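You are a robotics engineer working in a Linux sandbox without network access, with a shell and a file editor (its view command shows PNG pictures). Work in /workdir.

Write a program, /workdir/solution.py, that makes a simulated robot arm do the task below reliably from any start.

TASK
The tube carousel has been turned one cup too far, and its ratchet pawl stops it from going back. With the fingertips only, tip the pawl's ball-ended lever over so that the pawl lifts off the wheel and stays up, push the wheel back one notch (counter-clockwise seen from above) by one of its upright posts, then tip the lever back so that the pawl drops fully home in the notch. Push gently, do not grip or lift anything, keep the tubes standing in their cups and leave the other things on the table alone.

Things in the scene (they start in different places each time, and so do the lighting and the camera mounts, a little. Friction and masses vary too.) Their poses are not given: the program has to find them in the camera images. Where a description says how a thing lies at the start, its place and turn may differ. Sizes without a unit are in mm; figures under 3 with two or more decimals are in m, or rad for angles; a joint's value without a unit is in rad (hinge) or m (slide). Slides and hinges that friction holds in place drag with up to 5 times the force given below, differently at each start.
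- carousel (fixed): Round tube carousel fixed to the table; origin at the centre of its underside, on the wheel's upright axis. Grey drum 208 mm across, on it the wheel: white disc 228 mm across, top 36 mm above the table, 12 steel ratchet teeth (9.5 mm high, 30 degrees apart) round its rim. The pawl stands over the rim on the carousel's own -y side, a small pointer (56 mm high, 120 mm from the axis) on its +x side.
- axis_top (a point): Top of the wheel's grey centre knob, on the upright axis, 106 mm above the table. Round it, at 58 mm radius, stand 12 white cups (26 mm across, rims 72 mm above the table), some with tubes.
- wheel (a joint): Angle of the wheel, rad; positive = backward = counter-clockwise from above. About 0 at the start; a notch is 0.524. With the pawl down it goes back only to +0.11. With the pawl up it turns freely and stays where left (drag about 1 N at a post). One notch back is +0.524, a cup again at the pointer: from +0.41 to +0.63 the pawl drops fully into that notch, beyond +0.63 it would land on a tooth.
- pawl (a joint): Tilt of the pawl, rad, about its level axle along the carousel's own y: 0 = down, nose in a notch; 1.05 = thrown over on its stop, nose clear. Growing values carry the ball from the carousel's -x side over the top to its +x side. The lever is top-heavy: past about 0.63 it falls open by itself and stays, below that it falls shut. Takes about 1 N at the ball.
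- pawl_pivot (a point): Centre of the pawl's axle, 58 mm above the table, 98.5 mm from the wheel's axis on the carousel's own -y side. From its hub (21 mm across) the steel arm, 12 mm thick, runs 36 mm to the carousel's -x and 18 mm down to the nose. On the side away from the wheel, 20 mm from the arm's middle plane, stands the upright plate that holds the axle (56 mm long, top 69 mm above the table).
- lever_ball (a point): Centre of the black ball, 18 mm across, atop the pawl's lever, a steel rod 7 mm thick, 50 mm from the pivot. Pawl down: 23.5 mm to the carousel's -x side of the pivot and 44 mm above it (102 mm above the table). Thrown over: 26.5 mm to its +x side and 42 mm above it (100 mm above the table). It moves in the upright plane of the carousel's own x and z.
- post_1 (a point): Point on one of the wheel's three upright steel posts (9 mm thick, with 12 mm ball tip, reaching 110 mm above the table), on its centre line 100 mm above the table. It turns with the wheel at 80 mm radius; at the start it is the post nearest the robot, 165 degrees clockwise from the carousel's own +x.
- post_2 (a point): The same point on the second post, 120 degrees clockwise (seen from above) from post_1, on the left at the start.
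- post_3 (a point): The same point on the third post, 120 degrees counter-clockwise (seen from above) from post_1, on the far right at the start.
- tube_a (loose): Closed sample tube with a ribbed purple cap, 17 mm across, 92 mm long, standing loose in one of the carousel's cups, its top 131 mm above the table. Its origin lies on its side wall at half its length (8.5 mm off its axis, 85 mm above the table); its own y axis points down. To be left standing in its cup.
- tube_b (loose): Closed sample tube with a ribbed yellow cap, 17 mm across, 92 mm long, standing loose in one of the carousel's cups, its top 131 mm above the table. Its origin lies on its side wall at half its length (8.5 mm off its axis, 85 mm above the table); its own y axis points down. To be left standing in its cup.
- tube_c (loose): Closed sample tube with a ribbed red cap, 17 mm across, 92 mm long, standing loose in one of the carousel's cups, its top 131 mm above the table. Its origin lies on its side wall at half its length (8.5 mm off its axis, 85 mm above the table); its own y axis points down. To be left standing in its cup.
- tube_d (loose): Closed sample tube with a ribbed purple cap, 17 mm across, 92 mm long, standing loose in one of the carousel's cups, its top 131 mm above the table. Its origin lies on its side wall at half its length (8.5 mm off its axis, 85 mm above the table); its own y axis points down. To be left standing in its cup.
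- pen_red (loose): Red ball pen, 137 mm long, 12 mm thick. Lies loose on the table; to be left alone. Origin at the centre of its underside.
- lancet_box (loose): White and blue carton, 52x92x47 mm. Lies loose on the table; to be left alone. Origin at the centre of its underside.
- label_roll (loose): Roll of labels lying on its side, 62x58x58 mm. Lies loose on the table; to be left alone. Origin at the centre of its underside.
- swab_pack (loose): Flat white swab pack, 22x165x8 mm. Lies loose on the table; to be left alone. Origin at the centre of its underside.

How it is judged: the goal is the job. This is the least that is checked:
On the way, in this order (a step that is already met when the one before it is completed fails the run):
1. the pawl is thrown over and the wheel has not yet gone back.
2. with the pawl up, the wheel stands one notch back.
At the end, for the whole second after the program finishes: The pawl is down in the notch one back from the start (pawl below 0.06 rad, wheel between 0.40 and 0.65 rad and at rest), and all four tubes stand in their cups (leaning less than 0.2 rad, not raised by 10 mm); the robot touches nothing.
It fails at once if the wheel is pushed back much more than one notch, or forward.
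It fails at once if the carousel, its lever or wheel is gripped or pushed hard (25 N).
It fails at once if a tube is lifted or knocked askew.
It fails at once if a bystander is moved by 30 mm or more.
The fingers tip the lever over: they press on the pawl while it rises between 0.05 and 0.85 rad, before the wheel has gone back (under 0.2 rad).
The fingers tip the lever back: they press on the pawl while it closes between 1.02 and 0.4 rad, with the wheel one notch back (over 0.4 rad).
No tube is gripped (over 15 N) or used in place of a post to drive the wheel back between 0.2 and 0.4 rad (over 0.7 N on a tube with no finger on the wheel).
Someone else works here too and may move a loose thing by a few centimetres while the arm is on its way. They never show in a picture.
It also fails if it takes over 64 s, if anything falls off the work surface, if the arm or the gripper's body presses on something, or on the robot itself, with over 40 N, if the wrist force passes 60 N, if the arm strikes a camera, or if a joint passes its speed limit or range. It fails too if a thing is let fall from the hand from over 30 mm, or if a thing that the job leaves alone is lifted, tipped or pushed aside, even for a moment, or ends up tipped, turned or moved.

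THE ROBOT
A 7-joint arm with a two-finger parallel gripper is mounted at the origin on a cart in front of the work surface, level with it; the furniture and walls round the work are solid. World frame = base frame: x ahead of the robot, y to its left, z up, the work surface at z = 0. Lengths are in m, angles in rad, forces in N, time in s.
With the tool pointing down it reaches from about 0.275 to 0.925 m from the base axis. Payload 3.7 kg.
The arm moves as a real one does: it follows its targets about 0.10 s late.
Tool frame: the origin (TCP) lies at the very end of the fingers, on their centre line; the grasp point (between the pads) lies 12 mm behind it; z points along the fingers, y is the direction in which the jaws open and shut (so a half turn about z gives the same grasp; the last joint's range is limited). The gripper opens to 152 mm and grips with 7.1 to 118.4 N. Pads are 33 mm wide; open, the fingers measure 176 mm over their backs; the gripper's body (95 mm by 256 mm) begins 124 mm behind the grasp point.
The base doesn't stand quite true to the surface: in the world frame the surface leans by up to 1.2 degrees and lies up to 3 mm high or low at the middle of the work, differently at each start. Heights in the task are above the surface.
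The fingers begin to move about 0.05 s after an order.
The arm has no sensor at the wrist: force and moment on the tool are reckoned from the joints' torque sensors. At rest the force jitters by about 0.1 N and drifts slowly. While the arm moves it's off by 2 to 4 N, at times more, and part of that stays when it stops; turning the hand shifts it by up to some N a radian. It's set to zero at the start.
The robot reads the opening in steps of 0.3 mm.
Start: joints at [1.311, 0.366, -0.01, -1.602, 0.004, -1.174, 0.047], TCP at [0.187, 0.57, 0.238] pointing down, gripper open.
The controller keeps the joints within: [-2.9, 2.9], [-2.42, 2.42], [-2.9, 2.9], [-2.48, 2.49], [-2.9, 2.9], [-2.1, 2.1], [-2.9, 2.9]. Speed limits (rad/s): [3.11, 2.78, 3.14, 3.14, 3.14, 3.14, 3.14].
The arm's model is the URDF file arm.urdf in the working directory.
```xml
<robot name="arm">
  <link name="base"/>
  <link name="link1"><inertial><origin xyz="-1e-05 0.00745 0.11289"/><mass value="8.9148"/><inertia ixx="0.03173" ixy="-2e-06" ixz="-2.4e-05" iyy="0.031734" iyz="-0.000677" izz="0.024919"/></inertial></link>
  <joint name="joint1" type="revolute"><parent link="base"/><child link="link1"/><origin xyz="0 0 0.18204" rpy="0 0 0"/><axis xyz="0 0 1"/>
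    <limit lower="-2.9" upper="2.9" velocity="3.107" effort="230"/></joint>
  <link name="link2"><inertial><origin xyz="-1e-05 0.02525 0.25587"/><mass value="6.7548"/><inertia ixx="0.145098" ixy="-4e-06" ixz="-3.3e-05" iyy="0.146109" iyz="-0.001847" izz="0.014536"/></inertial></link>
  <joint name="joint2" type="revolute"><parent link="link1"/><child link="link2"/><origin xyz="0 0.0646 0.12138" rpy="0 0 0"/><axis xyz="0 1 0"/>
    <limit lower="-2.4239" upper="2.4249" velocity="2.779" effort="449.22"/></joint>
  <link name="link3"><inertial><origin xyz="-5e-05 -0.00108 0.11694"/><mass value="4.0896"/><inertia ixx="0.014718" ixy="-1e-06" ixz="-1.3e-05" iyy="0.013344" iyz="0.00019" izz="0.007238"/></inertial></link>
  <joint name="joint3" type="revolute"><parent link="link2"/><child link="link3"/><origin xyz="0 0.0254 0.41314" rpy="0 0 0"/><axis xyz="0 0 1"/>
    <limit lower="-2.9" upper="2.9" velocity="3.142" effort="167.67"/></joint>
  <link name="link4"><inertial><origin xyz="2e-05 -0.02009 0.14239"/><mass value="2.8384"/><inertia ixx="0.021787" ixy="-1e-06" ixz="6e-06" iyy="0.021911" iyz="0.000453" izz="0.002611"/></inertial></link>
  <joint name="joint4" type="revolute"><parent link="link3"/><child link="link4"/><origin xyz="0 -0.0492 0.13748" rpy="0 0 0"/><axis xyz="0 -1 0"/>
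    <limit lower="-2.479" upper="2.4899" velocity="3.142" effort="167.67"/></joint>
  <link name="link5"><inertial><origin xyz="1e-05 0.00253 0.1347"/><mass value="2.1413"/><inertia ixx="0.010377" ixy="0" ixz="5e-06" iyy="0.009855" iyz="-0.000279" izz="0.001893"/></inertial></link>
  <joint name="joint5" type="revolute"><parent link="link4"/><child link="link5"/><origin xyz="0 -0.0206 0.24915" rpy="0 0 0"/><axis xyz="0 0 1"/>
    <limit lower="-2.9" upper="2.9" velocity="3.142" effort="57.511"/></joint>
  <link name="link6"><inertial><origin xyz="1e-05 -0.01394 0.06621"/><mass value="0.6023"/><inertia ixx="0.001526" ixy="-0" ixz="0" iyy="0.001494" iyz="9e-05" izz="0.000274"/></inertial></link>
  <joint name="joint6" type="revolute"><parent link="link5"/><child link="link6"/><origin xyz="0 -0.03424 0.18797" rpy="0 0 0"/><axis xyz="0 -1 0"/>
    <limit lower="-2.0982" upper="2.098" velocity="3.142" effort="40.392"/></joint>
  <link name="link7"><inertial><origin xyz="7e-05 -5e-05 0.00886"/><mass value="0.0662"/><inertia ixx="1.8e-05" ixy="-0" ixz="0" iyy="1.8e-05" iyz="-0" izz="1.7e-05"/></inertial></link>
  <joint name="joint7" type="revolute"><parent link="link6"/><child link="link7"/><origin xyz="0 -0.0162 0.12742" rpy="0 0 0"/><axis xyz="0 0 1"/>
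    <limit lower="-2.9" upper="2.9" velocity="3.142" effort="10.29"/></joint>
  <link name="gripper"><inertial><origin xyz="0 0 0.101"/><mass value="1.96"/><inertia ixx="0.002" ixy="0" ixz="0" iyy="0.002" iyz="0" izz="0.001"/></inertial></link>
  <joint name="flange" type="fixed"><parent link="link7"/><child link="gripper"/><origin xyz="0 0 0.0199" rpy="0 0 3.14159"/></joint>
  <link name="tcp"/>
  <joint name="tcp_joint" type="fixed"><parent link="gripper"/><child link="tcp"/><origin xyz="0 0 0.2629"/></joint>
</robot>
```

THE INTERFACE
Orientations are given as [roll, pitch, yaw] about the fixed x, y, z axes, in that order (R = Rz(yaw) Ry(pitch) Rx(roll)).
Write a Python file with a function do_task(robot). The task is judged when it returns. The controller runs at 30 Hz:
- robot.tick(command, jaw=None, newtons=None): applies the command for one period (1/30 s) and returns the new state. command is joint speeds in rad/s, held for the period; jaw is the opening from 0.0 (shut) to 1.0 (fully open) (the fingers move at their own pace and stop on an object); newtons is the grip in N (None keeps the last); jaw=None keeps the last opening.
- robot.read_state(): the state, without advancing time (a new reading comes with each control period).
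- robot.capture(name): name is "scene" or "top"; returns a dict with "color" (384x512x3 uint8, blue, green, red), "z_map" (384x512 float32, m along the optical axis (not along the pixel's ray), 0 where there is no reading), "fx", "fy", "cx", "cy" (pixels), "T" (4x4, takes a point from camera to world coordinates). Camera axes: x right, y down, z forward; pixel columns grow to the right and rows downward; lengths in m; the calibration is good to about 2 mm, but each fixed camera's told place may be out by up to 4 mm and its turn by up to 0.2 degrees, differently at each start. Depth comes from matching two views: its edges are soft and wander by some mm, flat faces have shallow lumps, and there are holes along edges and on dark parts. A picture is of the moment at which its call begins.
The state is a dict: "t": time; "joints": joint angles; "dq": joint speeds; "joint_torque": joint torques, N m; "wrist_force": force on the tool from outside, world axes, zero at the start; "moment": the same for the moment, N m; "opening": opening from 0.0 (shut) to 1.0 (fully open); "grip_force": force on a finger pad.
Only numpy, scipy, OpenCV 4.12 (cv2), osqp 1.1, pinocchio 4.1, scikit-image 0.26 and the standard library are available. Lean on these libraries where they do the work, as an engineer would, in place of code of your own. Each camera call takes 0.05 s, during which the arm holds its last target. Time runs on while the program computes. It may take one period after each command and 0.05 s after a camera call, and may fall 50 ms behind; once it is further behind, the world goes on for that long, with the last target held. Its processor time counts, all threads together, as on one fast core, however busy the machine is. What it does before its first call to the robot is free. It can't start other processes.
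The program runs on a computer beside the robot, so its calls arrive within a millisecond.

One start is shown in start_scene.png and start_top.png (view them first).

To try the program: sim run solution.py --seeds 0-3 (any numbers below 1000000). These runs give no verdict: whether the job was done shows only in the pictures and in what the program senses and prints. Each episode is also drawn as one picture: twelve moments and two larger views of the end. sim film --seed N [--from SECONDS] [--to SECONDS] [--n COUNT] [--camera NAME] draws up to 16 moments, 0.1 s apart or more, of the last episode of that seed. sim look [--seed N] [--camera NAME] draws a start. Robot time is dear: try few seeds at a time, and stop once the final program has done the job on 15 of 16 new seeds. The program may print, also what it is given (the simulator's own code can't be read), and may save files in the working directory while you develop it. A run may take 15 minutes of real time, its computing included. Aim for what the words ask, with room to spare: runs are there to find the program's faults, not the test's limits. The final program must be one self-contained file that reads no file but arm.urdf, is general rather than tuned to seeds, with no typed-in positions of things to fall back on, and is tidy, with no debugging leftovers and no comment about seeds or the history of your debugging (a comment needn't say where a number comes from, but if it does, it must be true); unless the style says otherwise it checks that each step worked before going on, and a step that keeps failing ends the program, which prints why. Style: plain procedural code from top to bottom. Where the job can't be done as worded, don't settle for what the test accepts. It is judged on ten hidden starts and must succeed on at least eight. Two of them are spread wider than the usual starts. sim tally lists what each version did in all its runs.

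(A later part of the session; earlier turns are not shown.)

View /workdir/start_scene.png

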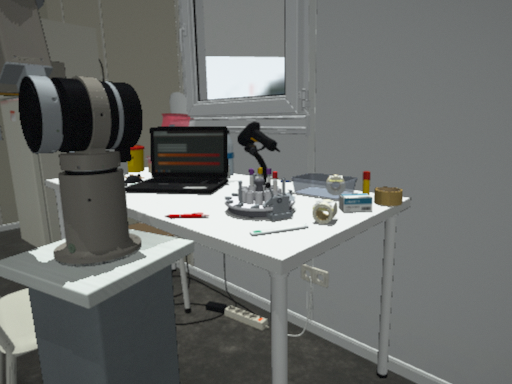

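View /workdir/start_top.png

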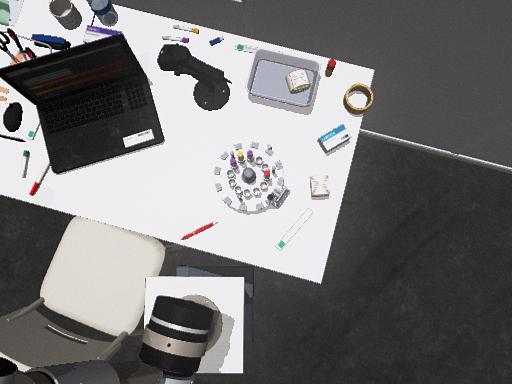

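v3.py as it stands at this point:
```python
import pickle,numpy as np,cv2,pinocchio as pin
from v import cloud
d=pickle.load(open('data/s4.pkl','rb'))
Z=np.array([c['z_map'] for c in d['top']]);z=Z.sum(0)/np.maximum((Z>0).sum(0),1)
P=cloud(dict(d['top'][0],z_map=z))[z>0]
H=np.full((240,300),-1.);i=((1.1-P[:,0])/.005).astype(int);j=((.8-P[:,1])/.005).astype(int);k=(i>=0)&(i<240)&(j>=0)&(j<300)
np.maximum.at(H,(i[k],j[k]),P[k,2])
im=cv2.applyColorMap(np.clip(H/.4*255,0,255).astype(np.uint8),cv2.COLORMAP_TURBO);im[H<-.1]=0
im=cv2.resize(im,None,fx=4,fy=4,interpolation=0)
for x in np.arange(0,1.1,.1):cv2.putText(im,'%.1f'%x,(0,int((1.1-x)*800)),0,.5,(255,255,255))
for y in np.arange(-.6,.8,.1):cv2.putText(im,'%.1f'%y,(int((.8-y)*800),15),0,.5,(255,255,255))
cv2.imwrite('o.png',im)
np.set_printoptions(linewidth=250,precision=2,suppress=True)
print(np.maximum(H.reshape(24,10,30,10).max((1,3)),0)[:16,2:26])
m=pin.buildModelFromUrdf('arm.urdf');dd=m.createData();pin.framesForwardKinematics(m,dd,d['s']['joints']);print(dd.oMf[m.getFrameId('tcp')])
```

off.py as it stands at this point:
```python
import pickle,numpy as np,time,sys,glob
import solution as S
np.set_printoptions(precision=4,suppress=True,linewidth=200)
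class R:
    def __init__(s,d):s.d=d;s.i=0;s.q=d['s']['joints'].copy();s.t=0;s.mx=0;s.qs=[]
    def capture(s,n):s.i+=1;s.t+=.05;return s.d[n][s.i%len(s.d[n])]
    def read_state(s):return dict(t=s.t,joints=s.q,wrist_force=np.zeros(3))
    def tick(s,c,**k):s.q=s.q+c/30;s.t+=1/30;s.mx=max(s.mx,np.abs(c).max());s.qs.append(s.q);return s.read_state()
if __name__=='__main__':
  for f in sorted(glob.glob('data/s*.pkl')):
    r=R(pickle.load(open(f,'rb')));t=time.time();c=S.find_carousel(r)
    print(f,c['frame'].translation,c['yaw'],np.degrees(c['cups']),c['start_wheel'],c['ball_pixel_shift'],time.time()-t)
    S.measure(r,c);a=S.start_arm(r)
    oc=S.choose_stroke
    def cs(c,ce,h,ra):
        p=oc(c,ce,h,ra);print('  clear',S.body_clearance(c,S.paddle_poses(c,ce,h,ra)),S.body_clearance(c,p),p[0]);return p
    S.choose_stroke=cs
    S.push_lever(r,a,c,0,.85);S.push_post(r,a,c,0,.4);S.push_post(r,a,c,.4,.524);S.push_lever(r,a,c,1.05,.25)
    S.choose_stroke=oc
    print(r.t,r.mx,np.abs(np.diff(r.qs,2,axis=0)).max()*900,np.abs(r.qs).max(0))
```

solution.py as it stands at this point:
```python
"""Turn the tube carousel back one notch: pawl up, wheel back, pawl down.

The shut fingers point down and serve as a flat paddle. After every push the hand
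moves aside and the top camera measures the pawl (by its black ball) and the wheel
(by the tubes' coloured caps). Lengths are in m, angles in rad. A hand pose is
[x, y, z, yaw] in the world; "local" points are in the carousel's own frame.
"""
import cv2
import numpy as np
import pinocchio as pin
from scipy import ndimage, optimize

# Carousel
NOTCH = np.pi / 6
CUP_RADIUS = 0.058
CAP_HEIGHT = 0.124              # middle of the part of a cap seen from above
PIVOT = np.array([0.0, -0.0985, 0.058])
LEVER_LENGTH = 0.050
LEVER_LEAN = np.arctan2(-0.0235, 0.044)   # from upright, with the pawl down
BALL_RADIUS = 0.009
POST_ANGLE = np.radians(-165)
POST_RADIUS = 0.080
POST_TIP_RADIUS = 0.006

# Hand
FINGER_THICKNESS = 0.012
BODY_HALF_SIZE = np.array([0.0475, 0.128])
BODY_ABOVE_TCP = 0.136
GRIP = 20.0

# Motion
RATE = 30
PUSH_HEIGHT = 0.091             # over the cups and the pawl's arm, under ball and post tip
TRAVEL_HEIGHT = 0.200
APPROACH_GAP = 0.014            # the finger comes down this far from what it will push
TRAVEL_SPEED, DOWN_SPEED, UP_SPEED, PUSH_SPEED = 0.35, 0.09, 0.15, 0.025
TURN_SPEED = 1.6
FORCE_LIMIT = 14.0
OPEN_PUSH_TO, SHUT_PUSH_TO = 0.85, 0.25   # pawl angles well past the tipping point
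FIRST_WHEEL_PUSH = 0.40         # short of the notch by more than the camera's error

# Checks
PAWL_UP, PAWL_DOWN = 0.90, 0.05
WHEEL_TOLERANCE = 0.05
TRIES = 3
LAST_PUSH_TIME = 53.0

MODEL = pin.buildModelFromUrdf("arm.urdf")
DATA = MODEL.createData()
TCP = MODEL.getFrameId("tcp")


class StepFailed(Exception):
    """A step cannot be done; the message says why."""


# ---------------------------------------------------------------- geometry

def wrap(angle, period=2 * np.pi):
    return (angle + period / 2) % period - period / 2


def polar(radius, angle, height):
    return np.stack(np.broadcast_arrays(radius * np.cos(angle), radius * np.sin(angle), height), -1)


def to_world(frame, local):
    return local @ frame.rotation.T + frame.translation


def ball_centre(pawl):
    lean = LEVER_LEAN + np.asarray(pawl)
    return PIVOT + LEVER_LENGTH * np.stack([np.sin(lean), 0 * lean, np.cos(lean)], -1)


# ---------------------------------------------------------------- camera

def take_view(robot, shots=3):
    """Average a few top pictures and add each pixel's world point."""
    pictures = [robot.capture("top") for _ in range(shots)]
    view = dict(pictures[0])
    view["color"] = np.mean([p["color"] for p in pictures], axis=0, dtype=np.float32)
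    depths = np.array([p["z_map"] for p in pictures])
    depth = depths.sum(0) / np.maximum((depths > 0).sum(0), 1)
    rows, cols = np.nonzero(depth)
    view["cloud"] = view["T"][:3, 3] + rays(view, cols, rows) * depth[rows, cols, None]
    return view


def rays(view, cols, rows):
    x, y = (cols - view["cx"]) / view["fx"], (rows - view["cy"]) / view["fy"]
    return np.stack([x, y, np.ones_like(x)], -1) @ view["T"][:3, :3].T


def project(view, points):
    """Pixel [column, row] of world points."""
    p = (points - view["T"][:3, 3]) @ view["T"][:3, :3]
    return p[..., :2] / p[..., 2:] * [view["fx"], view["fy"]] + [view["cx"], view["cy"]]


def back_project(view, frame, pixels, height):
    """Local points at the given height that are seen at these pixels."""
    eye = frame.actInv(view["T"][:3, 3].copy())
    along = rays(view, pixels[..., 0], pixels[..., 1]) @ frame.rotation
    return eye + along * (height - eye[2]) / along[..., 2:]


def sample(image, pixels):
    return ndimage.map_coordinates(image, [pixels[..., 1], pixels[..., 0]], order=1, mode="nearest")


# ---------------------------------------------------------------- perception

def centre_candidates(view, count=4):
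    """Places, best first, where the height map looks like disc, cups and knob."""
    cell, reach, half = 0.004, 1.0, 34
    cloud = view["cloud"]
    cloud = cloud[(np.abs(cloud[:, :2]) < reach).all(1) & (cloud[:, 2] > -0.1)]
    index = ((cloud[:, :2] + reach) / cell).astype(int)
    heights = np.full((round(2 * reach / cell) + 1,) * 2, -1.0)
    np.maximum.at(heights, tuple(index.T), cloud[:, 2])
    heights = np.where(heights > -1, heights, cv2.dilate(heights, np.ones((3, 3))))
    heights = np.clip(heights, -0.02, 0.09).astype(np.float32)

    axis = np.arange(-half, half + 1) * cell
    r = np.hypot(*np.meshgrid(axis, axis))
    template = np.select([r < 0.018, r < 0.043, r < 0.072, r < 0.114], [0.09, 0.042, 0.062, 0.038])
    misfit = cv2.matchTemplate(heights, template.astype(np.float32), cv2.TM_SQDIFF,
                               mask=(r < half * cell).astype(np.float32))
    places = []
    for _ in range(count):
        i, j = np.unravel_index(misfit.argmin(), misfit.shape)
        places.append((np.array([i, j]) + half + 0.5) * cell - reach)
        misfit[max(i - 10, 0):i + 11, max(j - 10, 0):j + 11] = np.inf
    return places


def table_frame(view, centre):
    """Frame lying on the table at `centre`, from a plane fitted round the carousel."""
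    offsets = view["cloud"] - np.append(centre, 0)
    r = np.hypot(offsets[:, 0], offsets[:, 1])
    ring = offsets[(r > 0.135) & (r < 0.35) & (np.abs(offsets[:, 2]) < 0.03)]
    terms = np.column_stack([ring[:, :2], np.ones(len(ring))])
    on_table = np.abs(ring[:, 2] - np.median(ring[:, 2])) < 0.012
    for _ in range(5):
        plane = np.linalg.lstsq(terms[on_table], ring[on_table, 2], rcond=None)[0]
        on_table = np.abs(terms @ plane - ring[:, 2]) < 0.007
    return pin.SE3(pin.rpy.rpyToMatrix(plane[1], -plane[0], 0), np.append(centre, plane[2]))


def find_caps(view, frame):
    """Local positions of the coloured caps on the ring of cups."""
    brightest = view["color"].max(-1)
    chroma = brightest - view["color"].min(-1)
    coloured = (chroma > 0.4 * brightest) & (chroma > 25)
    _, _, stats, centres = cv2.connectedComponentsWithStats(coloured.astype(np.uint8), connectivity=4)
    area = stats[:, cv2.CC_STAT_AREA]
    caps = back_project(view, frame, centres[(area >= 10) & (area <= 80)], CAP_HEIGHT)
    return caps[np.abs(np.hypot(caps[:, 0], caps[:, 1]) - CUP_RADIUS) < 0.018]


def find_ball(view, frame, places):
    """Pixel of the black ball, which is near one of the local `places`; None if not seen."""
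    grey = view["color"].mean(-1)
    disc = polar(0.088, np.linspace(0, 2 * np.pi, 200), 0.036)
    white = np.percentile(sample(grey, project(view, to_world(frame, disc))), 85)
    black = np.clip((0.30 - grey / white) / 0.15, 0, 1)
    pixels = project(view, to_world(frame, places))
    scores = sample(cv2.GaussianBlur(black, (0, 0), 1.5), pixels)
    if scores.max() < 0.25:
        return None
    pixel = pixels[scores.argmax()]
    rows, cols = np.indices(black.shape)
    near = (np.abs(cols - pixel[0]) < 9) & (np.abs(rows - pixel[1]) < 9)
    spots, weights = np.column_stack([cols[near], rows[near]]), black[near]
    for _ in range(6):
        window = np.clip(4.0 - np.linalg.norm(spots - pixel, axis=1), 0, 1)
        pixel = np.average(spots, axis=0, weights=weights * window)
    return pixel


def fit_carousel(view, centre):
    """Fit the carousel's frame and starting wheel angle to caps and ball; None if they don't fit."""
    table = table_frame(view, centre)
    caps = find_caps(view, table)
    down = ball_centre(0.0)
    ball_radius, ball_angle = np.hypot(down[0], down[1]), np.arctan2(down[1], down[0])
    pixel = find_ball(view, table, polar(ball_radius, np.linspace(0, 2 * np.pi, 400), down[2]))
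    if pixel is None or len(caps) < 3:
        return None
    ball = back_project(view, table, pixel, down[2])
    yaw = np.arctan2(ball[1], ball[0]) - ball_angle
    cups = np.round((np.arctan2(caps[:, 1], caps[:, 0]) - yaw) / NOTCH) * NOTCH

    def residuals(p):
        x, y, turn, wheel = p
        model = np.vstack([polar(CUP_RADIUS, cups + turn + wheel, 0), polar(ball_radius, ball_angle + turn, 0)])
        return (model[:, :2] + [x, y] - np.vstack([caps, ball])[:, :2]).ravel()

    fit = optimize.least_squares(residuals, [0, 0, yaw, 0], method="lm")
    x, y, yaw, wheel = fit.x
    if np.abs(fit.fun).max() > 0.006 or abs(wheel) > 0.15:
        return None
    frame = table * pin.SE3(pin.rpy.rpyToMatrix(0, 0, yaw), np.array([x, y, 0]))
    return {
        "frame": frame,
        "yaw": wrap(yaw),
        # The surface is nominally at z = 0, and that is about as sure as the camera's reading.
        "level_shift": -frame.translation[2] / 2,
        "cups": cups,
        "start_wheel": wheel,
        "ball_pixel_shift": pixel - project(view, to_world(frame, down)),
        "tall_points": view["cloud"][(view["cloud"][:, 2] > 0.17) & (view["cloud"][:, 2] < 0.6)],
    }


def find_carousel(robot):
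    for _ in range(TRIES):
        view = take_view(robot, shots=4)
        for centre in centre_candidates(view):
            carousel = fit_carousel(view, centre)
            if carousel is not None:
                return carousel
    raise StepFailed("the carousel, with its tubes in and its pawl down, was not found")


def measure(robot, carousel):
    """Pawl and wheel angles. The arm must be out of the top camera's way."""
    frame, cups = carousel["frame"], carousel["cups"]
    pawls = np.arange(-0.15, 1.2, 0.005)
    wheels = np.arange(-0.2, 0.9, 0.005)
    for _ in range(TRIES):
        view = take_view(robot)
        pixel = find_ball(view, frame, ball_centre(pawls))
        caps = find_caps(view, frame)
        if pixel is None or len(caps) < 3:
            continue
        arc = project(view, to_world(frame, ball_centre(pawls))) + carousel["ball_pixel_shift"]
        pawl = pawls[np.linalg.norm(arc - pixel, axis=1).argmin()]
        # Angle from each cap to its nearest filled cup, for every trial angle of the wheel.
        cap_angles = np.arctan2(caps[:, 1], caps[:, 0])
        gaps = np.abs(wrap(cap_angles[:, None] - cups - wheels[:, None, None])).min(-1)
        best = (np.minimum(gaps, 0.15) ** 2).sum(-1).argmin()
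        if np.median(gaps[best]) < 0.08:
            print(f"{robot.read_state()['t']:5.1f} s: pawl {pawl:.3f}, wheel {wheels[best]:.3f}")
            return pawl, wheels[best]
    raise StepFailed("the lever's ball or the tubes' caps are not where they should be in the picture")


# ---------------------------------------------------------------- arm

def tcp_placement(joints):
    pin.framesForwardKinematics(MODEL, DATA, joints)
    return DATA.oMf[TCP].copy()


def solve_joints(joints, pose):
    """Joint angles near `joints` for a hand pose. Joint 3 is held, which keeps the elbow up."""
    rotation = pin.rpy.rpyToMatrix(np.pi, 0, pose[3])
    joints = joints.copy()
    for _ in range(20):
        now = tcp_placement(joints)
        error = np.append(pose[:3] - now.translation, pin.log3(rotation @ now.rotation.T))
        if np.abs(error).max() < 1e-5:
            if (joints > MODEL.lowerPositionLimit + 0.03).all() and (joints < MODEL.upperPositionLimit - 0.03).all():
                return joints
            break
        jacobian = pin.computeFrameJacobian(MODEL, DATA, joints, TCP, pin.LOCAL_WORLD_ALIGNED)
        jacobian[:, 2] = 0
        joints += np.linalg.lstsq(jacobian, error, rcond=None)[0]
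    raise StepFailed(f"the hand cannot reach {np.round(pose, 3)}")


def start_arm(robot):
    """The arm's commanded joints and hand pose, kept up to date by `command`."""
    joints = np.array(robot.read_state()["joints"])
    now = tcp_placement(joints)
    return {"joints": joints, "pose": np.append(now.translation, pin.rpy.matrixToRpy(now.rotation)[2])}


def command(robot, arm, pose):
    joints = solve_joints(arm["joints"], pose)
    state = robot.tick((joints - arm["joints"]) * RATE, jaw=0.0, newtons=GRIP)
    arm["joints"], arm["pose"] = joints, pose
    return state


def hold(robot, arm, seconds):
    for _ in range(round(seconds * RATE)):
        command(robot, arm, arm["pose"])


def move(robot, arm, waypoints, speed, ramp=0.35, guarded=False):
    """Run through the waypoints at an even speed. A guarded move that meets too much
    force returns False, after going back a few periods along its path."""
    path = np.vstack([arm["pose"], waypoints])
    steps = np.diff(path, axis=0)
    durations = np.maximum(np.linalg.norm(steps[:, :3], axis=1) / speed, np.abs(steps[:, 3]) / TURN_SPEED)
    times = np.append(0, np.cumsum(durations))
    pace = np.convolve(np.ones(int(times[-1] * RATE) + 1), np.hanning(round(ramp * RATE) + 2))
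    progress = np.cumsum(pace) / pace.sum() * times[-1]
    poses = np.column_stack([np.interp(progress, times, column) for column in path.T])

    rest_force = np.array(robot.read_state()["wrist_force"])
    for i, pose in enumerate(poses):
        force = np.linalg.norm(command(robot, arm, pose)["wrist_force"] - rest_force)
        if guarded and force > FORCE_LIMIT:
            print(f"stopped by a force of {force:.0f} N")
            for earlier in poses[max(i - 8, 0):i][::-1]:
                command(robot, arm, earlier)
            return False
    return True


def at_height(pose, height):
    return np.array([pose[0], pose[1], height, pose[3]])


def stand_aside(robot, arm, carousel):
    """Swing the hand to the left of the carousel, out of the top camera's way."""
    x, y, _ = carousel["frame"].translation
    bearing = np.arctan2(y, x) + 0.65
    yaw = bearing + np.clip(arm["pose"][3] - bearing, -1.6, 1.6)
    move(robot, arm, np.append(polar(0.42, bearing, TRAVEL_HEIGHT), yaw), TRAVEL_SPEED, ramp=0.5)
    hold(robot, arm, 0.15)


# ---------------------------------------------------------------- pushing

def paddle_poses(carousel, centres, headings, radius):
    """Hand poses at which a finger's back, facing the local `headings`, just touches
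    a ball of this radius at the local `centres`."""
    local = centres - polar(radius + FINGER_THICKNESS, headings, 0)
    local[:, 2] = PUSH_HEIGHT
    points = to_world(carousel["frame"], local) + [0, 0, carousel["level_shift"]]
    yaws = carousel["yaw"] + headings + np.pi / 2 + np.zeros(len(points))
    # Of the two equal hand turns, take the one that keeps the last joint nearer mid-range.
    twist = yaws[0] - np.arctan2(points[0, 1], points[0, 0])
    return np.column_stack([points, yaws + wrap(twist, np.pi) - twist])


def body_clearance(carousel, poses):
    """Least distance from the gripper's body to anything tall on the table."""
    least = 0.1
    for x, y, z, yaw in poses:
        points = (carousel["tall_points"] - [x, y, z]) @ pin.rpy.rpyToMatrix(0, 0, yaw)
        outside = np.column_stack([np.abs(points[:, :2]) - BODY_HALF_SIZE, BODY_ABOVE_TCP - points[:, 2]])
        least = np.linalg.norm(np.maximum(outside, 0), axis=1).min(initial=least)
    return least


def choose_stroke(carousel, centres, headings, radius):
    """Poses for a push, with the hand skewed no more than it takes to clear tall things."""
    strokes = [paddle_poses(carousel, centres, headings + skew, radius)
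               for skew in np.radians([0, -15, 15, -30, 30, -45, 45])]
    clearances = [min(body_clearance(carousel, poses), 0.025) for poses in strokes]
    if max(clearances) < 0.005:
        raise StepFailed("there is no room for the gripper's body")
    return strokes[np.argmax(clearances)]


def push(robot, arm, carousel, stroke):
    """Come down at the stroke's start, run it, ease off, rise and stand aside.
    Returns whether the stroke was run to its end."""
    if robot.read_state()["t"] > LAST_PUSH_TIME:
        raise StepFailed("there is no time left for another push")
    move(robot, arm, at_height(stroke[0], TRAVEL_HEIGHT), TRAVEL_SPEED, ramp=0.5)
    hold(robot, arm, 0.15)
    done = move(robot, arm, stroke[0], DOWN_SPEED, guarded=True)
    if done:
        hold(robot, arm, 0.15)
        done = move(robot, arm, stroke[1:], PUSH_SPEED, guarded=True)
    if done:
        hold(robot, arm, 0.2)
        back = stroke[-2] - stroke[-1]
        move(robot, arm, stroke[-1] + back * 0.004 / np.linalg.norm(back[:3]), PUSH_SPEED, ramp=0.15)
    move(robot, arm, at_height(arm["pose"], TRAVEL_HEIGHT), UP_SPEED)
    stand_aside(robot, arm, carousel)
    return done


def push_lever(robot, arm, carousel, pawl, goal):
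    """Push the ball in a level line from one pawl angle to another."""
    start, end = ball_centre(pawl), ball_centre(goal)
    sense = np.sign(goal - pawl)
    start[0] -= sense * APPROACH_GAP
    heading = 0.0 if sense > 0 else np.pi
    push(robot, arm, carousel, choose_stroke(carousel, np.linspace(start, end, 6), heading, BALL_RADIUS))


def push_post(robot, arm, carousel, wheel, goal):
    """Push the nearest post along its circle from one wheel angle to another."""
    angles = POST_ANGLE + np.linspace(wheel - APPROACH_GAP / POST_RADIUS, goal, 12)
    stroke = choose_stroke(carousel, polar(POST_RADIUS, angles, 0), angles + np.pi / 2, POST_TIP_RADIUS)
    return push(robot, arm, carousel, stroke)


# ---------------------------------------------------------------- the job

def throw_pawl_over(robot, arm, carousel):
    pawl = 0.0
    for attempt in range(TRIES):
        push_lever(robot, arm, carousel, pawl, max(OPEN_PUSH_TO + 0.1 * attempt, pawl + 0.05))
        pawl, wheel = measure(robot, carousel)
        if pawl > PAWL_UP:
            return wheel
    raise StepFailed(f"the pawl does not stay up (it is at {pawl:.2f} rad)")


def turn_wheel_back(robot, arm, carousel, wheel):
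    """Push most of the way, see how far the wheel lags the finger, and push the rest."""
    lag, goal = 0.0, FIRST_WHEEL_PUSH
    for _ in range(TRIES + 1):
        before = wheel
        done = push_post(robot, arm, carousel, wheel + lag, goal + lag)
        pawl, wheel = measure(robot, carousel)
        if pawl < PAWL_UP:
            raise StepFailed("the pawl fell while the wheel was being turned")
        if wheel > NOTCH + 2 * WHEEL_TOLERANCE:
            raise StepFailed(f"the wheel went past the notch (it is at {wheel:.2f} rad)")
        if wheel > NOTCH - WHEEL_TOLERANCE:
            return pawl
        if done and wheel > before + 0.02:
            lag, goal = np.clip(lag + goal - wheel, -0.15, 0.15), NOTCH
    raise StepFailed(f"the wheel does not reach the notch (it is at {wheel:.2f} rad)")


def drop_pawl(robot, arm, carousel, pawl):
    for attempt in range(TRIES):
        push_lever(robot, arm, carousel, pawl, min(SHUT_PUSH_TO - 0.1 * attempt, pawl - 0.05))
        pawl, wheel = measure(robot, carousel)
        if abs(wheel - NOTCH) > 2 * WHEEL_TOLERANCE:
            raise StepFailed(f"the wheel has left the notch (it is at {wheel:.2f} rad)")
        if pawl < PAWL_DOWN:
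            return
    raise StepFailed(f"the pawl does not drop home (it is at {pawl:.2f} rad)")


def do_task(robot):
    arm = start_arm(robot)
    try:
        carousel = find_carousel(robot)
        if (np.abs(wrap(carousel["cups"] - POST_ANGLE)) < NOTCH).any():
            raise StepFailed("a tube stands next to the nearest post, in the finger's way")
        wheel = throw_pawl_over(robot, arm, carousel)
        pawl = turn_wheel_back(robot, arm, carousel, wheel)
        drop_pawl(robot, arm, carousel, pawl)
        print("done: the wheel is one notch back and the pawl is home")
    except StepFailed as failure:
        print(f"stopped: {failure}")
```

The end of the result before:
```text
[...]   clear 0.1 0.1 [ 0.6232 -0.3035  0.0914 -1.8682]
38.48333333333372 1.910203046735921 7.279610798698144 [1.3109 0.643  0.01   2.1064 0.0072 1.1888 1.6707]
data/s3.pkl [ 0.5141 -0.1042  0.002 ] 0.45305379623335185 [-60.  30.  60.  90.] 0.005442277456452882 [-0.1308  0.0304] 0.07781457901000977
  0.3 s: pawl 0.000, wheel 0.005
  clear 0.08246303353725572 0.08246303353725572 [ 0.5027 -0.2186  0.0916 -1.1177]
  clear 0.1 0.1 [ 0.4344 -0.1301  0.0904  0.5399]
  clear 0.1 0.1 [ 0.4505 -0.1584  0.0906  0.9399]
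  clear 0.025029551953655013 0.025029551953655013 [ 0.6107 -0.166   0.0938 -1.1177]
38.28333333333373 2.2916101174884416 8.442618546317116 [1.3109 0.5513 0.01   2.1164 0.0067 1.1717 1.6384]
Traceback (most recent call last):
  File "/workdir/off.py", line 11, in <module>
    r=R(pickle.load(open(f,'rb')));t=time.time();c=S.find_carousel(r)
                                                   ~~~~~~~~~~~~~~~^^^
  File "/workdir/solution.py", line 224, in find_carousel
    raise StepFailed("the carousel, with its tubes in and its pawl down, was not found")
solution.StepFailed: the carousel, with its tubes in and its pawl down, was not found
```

```bash
cd /workdir; cat > dbg.py <<'E'
from off import *
r=R(pickle.load(open('data/s4.pkl','rb')));v=S.take_view(r,4);c=S.centre_candidates(v)[0];T=S.table_frame(v,c)
print(c,S.find_caps(v,T),S.find_ball(v,T,S.polar(.1013,np.linspace(0,6.28,400),.102)))
E
python3 dbg.py
python3 - <<'E'
s=open('solution.py').read()
s=s.replace("""    pixels = project(view, to_world(frame, places))
""","""    # Keep only black spots about as small as the ball.
    black = cv2.morphologyEx(black, cv2.MORPH_TOPHAT, cv2.getStructuringElement(cv2.MORPH_ELLIPSE, (11, 11)))
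    pixels = project(view, to_world(frame, places))
""").replace("TURN_SPEED = 1.6","TURN_SPEED = 1.4")
open('solution.py','w').write(s)
E
python3 dbg.py; python3 off.py | grep -v "0.1 0.1"
```

```text
[ 0.582 -0.118] [[ 0.05    0.0124  0.124 ]
 [ 0.0363  0.0389  0.124 ]
 [ 0.0109  0.0547  0.124 ]
 [ 0.0073 -0.0563  0.124 ]] [206.1681 117.3101]
[ 0.582 -0.118] [[ 0.05    0.0124  0.124 ]
 [ 0.0363  0.0389  0.124 ]
 [ 0.0109  0.0547  0.124 ]
 [ 0.0073 -0.0563  0.124 ]] [249.3107 164.4349]
data/s0.pkl [ 0.5345 -0.1405  0.0015] -0.4689847119846693 [ 30.  60.  90. -60.] 0.008240513924694921 [0.192  0.1613] 0.11497807502746582
  0.3 s: pawl 0.000, wheel 0.010
37.516666666667106 1.4470319678689592 5.485920533511829 [1.3109 0.5117 0.01   2.1559 0.0064 1.1717 1.4981]
data/s1.pkl [ 0.5463 -0.1479 -0.0048] 0.2430875555105949 [-60.  30.  60.  90.] -0.006002489582649656 [-0.1515  0.0038] 0.08083844184875488
  0.3 s: pawl 0.000, wheel -0.005
  clear 0.06967691810370207 0.06967691810370207 [ 0.6312 -0.2289  0.087  -1.3277]
39.18333333333368 2.0521611108114057 7.667374283421324 [1.3109 0.6151 0.01   2.0971 0.0071 1.1716 1.6707]
data/s2.pkl [ 0.5937 -0.1899  0.0039] -0.29737707246014233 [ 30.  60.  90. -60.] -0.016132917213809928 [0.308  0.1645] 0.08264660835266113
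  0.3 s: pawl 0.000, wheel -0.015
38.68333333333371 1.910203046735921 7.279610798698144 [1.3109 0.643  0.01   2.1064 0.0072 1.1888 1.6707]
data/s3.pkl [ 0.5141 -0.1042  0.002 ] 0.45305379623335185 [-60.  30.  60.  90.] 0.005442277456452882 [-0.1308  0.0304] 0.0825352668762207
  0.3 s: pawl 0.000, wheel 0.005
  clear 0.08246303353725572 0.08246303353725572 [ 0.5027 -0.2186  0.0916 -1.1177]
  clear 0.025029551953655013 0.025029551953655013 [ 0.6107 -0.166   0.0938 -1.1177]
38.616666666667044 2.0370475491479976 7.482791676836142 [1.3109 0.5513 0.01   2.1164 0.0067 1.1717 1.6384]
data/s4.pkl [ 0.5759 -0.1185  0.0019] -0.28900197615332246 [ 30.  60.  90. -60.] -0.006681220983563101 [0.0054 0.0028] 0.0907583236694336
  0.3 s: pawl 0.000, wheel -0.005
38.05000000000041 1.8869391642546174 7.146901394827032 [1.3109 0.5787 0.01   2.0969 0.0068 1.1717 1.6707]
data/s5.pkl [ 0.509  -0.1147 -0.0016] -0.003906909363815103 [ 30.  60. -60.  90.] 0.0016414706753822695 [-0.188  -0.0412] 0.08812355995178223
  0.3 s: pawl 0.000, wheel 0.000
  clear 0.08876915230950547 0.08876915230950547 [ 0.5704 -0.2148  0.0885 -1.5747]
38.183333333333735 2.1709614064894 7.99783069797424 [1.3109 0.5243 0.01   2.1462 0.0065 1.1716 1.6707]
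```

```bash
cd /workdir; cat > tail.py <<'E'

_task=do_task
def do_task(robot):
    import pickle
    log=[];pics=[]
    class P:
        def read_state(s):return robot.read_state()
        def tick(s,*a,**k):
            st=robot.tick(*a,**k);log.append(st);return st
        def capture(s,n):
            c=robot.capture(n);pics.append((robot.read_state()['t'],c));return c
    _task(P())
    fn='data/run_%d.pkl'%int(abs(pics[0][1]['T'][0,3])*1e6);print(fn)
    pickle.dump((log,pics),open(fn,'wb'))
E
cat solution.py tail.py > dev.py; sim run dev.py --seeds 3
```

```text
seed 3: ran (40.68 s, 0.47 s of it while the program computed)
  peaks (forces smoothed over 0.04 s; joint_speed as a share of its limit): {'wrist_N': 3.33, 'joint_speed': 0.65}
  printed:
     11.4 s: pawl 1.040, wheel 0.010
     20.8 s: pawl 1.025, wheel 0.430
     29.1 s: pawl 1.035, wheel 0.520
     39.3 s: pawl 0.000, wheel 0.520
    done: the wheel is one notch back and the pawl is home
    data/run_188244.pkl
seed 3 drawn, picture: /workdir/pics/film_8_3.png
1 run
```

View /workdir/pics/film_8_3.png

```bash
cd /workdir; cat > an.py <<'E'
import pickle,sys,numpy as np,cv2,solution as S
np.set_printoptions(precision=1,suppress=True,linewidth=200)
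def an(fn,verbose=False):
    log,pics=pickle.load(open(fn,'rb'))
    class R:
        def __init__(s,p):s.p=list(p)
        def capture(s,n):return s.p.pop(0)[1]
        def read_state(s):return {'t':0}
    r=R(pics);c=S.find_carousel(r);F=c['frame']
    P=np.array([F.actInv(S.tcp_placement(s['joints']).translation) for s in log])*1e3;W=np.array([s['wrist_force'] for s in log]);t=np.array([s['t'] for s in log])
    print(fn,'pose',np.round(F.translation*1e3),'yaw %.2f'%c['yaw'],'w0 %.3f'%c['start_wheel'])
    if verbose:
        for i in range(0,len(t),4):
            if P[i,2]<110:print('%.1f'%t[i],P[i],W[i]@F.rotation)
    ims=[];r=R(pics[1:])
    while len(r.p)>=3:
        v=S.take_view(r);caps=S.find_caps(v,F);u,w=S.project(v,F.translation+[0,0,.05]).astype(int)
        o=np.argsort(np.arctan2(caps[:,1],caps[:,0]));caps=caps[o]
        if verbose:print('caps r',np.hypot(caps[:,0],caps[:,1])*1e3,'a',np.degrees(np.arctan2(caps[:,1],caps[:,0])))
        ims.append(cv2.resize(v['color'][w-48:w+48,u-48:u+48].astype(np.uint8),None,fx=4,fy=4,interpolation=cv2.INTER_CUBIC))
    return ims
if __name__=='__main__':
    cv2.imwrite('o.png',np.hstack(an(sys.argv[1],True)))
E
python3 an.py data/run_188244.pkl; sim film --seed 3 --from 5.5 --to 9 --n 8 --camera scene
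```

View /workdir/o.png

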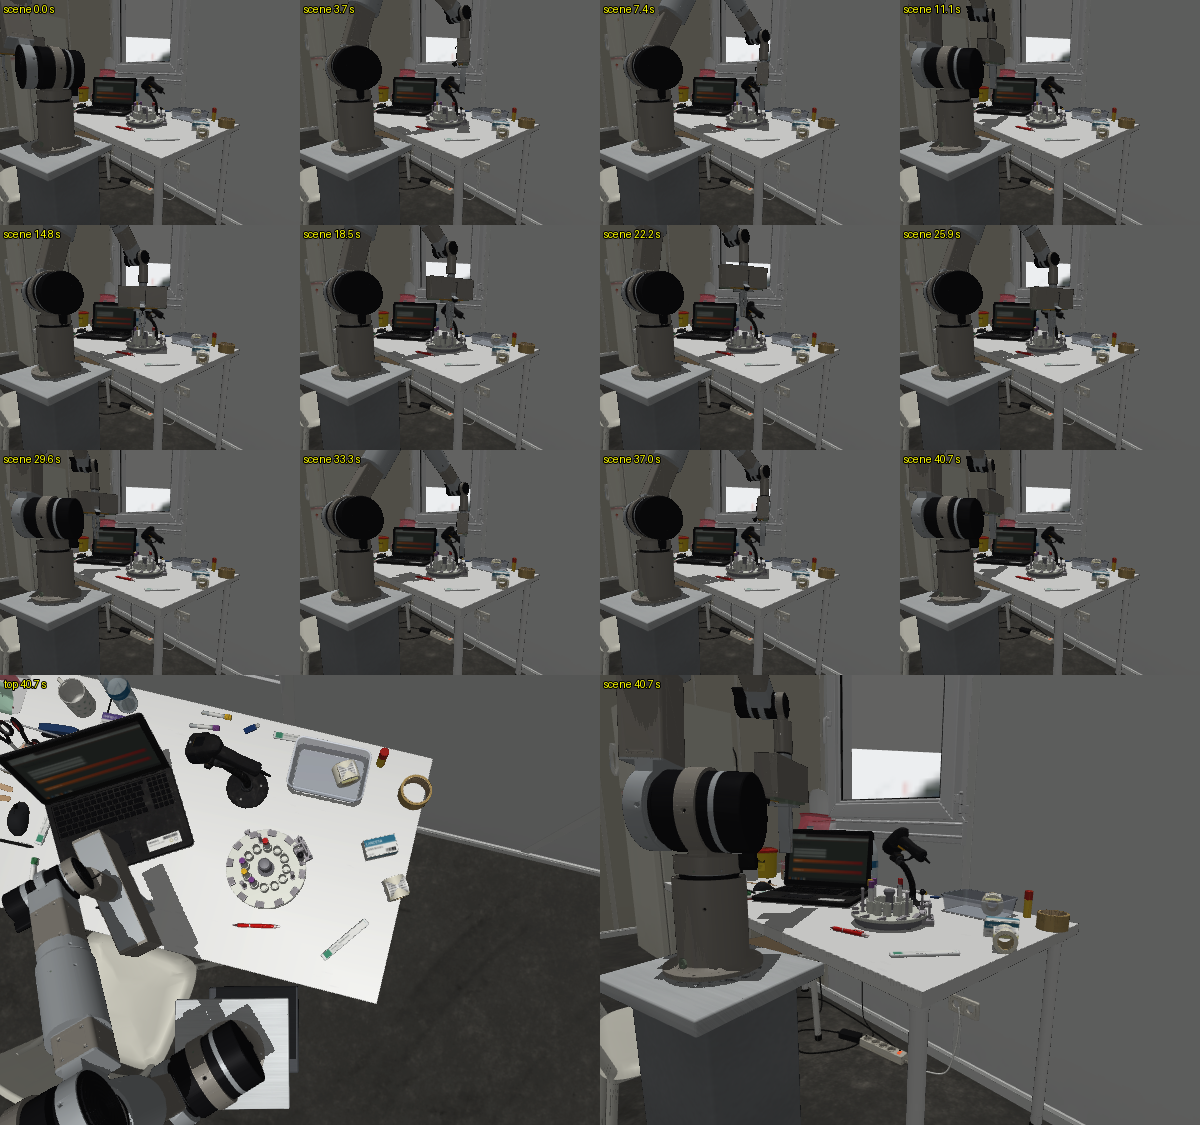

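```text
data/run_188244.pkl pose [ 514. -104.    2.] yaw 0.45 w0 0.005
4.8 [-58.2 -99.5 105.7] [-1.9 -2.3 -2.6]
4.9 [-58.6 -99.3  95. ] [-2.7 -2.  -2.3]
5.0 [-58.9 -99.1  90.2] [-2.9 -2.  -3.6]
5.2 [-58.7 -99.3  90.1] [-1.7 -2.6 -2.7]
5.3 [-58.7 -99.3  90.1] [-1.5 -2.4 -2.9]
5.4 [-58.7 -99.3  90.1] [-1.6 -2.5 -2.9]
5.5 [-58.7 -99.3  90.1] [-1.5 -2.3 -2.1]
5.7 [-56.  -99.4  89.4] [-2.6 -2.7 -1.5]
5.8 [ -50.4 -100.1   89.9] [-1.  -3.  -1.1]
6.0 [-45.9 -99.5  90.2] [-2.  -2.7 -3.1]
6.1 [-42.  -99.1  90.4] [-1.1 -0.9 -2. ]
6.2 [-38.8 -98.8  90.6] [-4.4 -1.7  0.8]
6.3 [-35.2 -98.9  90.6] [-3.4 -1.6 -0.7]
6.5 [-31.8 -99.   90.6] [-3.2 -1.8  0. ]
6.6 [-28.5 -99.   90.6] [-1.8 -1.4  1. ]
6.8 [-25.2 -99.1  90.6] [-2.7 -1.7 -0.1]
6.9 [-21.9 -99.1  90.6] [-3.2 -1.5 -1.4]
7.0 [-18.6 -99.1  90.6] [-4.  -2.6 -0.7]
7.2 [-15.4 -99.1  90.6] [-2.7 -2.8 -2.1]
7.3 [-11.9 -98.8  90.6] [-3.  -2.9 -1.9]
7.4 [ -8.6 -98.7  90.6] [-3.3 -1.8 -2.1]
7.5 [ -5.3 -98.7  90.6] [-2.3 -2.7 -2.4]
7.7 [ -3.  -98.7  90.5] [-1.2 -2.  -0.8]
7.8 [ -2.7 -98.6  90.5] [-1.7 -2.2 -1.4]
8.0 [ -2.7 -98.6  90.5] [-1.7 -2.3 -1.5]
8.1 [ -2.7 -98.6  90.5] [-1.8 -2.3 -1.5]
8.2 [ -2.7 -98.6  90.5] [-1.8 -2.3 -1.5]
8.3 [ -2.7 -98.6  90.5] [-1.8 -2.5 -1.3]
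8.5 [ -3.6 -97.8  89.9] [-3.1 -1.2 -2.7]
8.6 [ -7.2 -94.9  95.5] [-2.3 -2.3 -3.4]
14.7 [-80.6   9.6 102.8] [-1.6 -0.5 -1.4]
14.9 [-81.1  10.   93. ] [-0.4 -0.8 -1.8]
15.0 [-81.2  10.1  90. ] [-1.7 -0.9 -2.5]
15.1 [-81.    9.9  90. ] [-2.3 -1.5 -2.4]
15.3 [-81.    9.9  90. ] [-2.1 -1.1 -2.4]
15.4 [-81.7   9.2  90. ] [-0.8 -2.3 -2.4]
15.5 [-83.4   7.4  90. ] [-0.6 -1.4 -2. ]
15.7 [-85.2   5.4  89.1] [ 1.3 -1.6 -0.9]
15.8 [-84.7   1.5  89. ] [-0.3 -2.4  0.4]
15.9 [-84.1  -2.3  89. ] [-0.8  0.2  0.3]
16.1 [-83.9  -5.3  88.9] [-0.7  0.8 -3.7]
16.2 [-83.6  -8.6  88.9] [-0.5  1.1 -0.4]
16.3 [-83.1 -11.9  88.9] [-0.2  0.1 -1.1]
16.5 [-82.5 -15.1  88.9] [-0.6  1.2 -1.2]
16.6 [-81.8 -18.3  88.9] [-0.2  2.3 -1.6]
16.7 [-80.9 -21.5  88.9] [-1.6  1.2 -1.9]
16.9 [-80.  -24.6  88.9] [-0.8  2.  -0.6]
17.0 [-78.9 -27.7  88.9] [ 0.3  1.9 -0.6]
17.1 [-77.7 -30.7  88.9] [ 1.2  1.7 -0.5]
17.3 [-76.3 -33.3  89.3] [-1.6 -0.3 -3.8]
17.4 [-75.1 -34.7  89.8] [-3.1  2.2 -2.1]
17.5 [-74.3 -35.   90.2] [-2.4  1.  -3.5]
17.7 [-74.  -35.2  90.4] [-1.9  0.6 -2.9]
17.8 [-73.9 -35.2  90.4] [ 0.2  1.4 -1.6]
17.9 [-73.9 -35.2  90.4] [ 0.8  2.1 -1.5]
18.1 [-75.  -34.3  90. ] [-1.3 -1.1 -3.4]
18.2 [-78.9 -30.6  96.5] [-0.8 -1.2 -3.2]
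23.9 [-78.3 -22.2 105.7] [ 1.  -0.4 -1.4]
24.1 [-78.6 -21.7  94.9] [ 0.4 -1.9 -2.4]
24.2 [-78.9 -21.4  90.1] [-2.   0.3 -1.9]
24.3 [-78.6 -21.7  90. ] [-1.5  0.9 -1.3]
24.5 [-78.6 -21.7  90. ] [-1.5  0.6 -1.2]
24.6 [-78.6 -21.7  90. ] [-0.7 -0.3 -0.6]
24.7 [-79.3 -22.2  89.7] [-1.3 -1.  -2.2]
24.9 [-78.6 -25.4  89.1] [-0.7 -0.7 -1.7]
25.0 [-76.7 -29.3  89. ] [ 0.1  0.5 -1.6]
25.1 [-75.6 -32.1  89. ] [-0.9  0.5 -2. ]
25.3 [-74.2 -35.1  89. ] [-0.8 -0.2 -2.3]
25.4 [-73.2 -37.4  89. ] [-1.8  1.8 -0.5]
25.5 [-71.6 -40.   89.4] [-1.9  1.5 -4.3]
25.7 [-70.6 -41.2  89.9] [-2.9  0.  -3.3]
25.8 [-70.2 -41.6  90.2] [-2.1  0.4 -3.2]
25.9 [-70.1 -41.8  90.4] [-1.9 -0.1 -2.8]
26.1 [-70.  -41.8  90.4] [-0.4  1.3 -3.2]
26.2 [-70.1 -41.7  90.3] [ 0.8  1.  -1.6]
26.3 [-71.5 -40.5  89.8] [-1.3  0.8 -3.4]
26.5 [-75.  -37.   96.6] [-0.9  0.3 -3.3]
32.8 [ 61.6 -99.  102.9] [-1.8 -2.5 -1.3]
33.0 [ 61.1 -98.8  93. ] [-1.6 -1.7 -0.9]
33.1 [ 61.  -98.8  90. ] [-1.1 -0.2 -0.8]
33.2 [ 61.1 -98.9  90.1] [-1.2 -0.5 -0.8]
33.4 [ 61.1 -98.9  90.1] [-1.3 -0.8 -0.7]
33.5 [ 60.7 -98.5  89.5] [-2.1 -0.7 -1.9]
33.6 [ 57.4 -97.3  87.5] [-1.8 -1.2 -2.9]
33.8 [ 53.4 -97.3  86.6] [-2.1 -2.1 -2.9]
33.9 [ 50.6 -98.2  88.6] [-2.1 -1.4 -1.4]
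34.0 [ 47.8 -98.7  90.2] [-1.   0.1 -1.8]
34.2 [ 44.9 -99.   90.8] [ 0.1 -1.7 -0. ]
34.3 [ 40.6 -99.2  90.7] [-0.7 -1.9 -1.9]
34.4 [ 37.1 -99.2  90.6] [-1.3 -1.2 -1.1]
34.6 [ 33.8 -99.2  90.6] [-1.  -2.4 -1.8]
34.7 [ 30.5 -99.2  90.7] [-0.9 -2.8 -2.2]
34.8 [ 27.3 -99.2  90.7] [-0. -2. -1.]
35.0 [ 24.  -99.2  90.7] [-2.2 -2.9 -2.7]
35.1 [ 20.8 -99.2  90.7] [-2.2 -2.2 -1.6]
35.2 [ 17.5 -99.2  90.7] [-2.3 -2.4 -1.1]
35.4 [ 14.2 -99.2  90.7] [-1.8 -2.2 -0.7]
35.5 [ 11.1 -99.2  90.7] [-2.8 -2.5 -0.8]
35.6 [  9.3 -99.3  90.8] [-1.6 -3.5 -1.7]
35.8 [  9.2 -99.3  90.8] [-1.2 -3.6 -1.1]
35.9 [  9.2 -99.3  90.8] [-1.1 -3.5 -1.2]
36.0 [  9.2 -99.3  90.8] [-1.2 -3.5 -1.3]
36.2 [  9.2 -99.3  90.8] [-1.2 -3.4 -1.3]
36.3 [  9.3 -99.4  90.9] [-2.7 -2.2 -1.8]
36.4 [  10.9 -100.9   92.6] [-1.2 -1.5 -0.8]
36.6 [ 10.2 -99.5 100.6] [-2.1 -2.3 -4.8]
caps r [58.  57.7 56.9 57.7] a [-59.5  30.7  61.5  88.5]
caps r [58.  57.7 56.9 57.7] a [-59.5  30.7  61.5  89. ]
caps r [58.  57.2 56.8 57.9] a [-35.5  54.4  84.8 114.3]
caps r [57.5 56.9 57.4 57.6] a [-30.7  60.4  90.3 119.3]
caps r [57.5 56.9 57.4 57.6] a [-30.7  60.4  90.3 119.3]
picture: /workdir/pics/part_0_3.png
```

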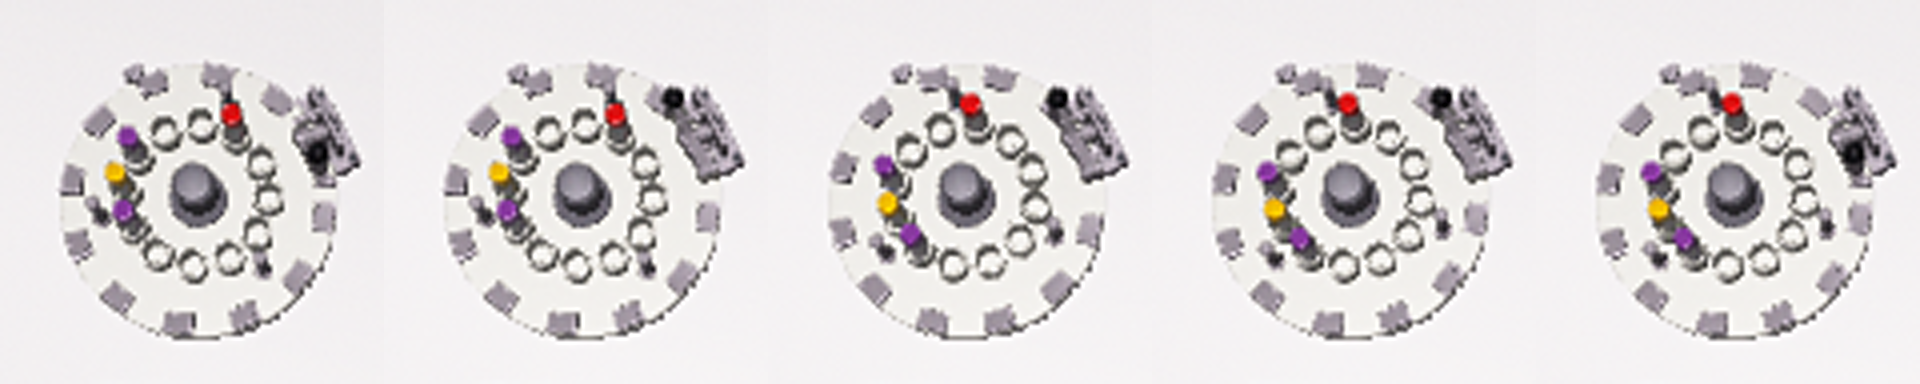

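```bash
cd /workdir; python3 - <<'E'
s=open('solution.py').read()
s=s.replace('''        "start_wheel": wheel,
''','')
s=s.replace("Fit the carousel's frame and starting wheel angle to caps and ball; None if they don't fit.","Fit the carousel's frame to the caps and the ball; None if they don't fit.")
s=s.replace('''def do_task(robot):
''','''def check_tubes(robot, carousel):
    missing = len(carousel["cups"]) - len(find_caps(take_view(robot), carousel["frame"]))
    if missing > 0:
        raise StepFailed(f"{missing} of the tubes can no longer be seen standing in a cup")


def do_task(robot):
''').replace('''        print("done: the wheel is one notch back and the pawl is home")''','''        check_tubes(robot, carousel)
        print("done: the wheel is one notch back, the pawl is home and the tubes stand")''')
open('solution.py','w').write(s)
E
sed -i "s/,'w0 %.3f'%c\['start_wheel'\]//" an.py; sed -i "s/c\['start_wheel'\],//" off.py
cat solution.py tail.py > dev.py; rm data/run_*; sim run dev.py --seeds 100-103
python3 - <<'E'
import glob,cv2,numpy as np
from an import an
rows=[an(f) for f in sorted(glob.glob('data/run_*'))]
cv2.imwrite('o.png',np.vstack([np.hstack((r+[r[-1]]*5)[:5]) for r in rows]))
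E
```

View /workdir/o.png

```text
seed 100: ran (2.41 s, 0.51 s of it while the program computed)
  peaks (forces smoothed over 0.04 s; joint_speed as a share of its limit): {'wrist_N': 0.04, 'joint_speed': 0.0}
  printed:
    stopped: the carousel, with its tubes in and its pawl down, was not found
    data/run_202941.pkl
seed 101: ran (40.78 s, 0.49 s of it while the program computed)
  peaks (forces smoothed over 0.04 s; joint_speed as a share of its limit): {'wrist_N': 6.19, 'joint_speed': 0.64}
  printed:
     11.5 s: pawl 1.025, wheel -0.010
     20.6 s: pawl 1.020, wheel 0.370
     29.0 s: pawl 1.025, wheel 0.525
     39.3 s: pawl 0.000, wheel 0.525
    done: the wheel is one notch back, the pawl is home and the tubes stand
    data/run_169736.pkl
seed 102: ran (39.77 s, 0.45 s of it while the program computed)
  peaks (forces smoothed over 0.04 s; joint_speed as a share of its limit): {'wrist_N': 12.8, 'joint_speed': 0.46}
  printed:
     11.3 s: pawl 1.055, wheel 0.000
     20.4 s: pawl 1.055, wheel 0.335
     28.5 s: pawl 1.045, wheel 0.520
     38.3 s: pawl -0.005, wheel 0.520
    done: the wheel is one notch back, the pawl is home and the tubes stand
    data/run_222167.pkl
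seed 103: ran (41.03 s, 0.47 s of it while the program computed)
  peaks (forces smoothed over 0.04 s; joint_speed as a share of its limit): {'wrist_N': 3.79, 'joint_speed': 0.66}
  printed:
     11.3 s: pawl 1.025, wheel 0.010
     20.7 s: pawl 1.015, wheel 0.360
     29.3 s: pawl 1.030, wheel 0.535
     39.5 s: pawl 0.000, wheel 0.535
    done: the wheel is one notch back, the pawl is home and the tubes stand
    data/run_190407.pkl
seed 101 drawn, picture: /workdir/pics/film_12_101.png
seed 102 drawn, picture: /workdir/pics/film_12_102.png
seed 103 drawn, picture: /workdir/pics/film_12_103.png
4 run
data/run_169736.pkl pose [ 561. -152.   -0.] yaw -0.28
data/run_190407.pkl pose [496. -73.  -4.] yaw 0.39
Traceback (most recent call last):
  File "<stdin>", line 3, in <module>
  File "/workdir/an.py", line 9, in an
    r=R(pics);c=S.find_carousel(r);F=c['frame']
                ~~~~~~~~~~~~~~~^^^
  File "/workdir/solution.py", line 225, in find_carousel
    raise StepFailed("the carousel, with its tubes in and its pawl down, was not found")
solution.StepFailed: the carousel, with its tubes in and its pawl down, was not found
```

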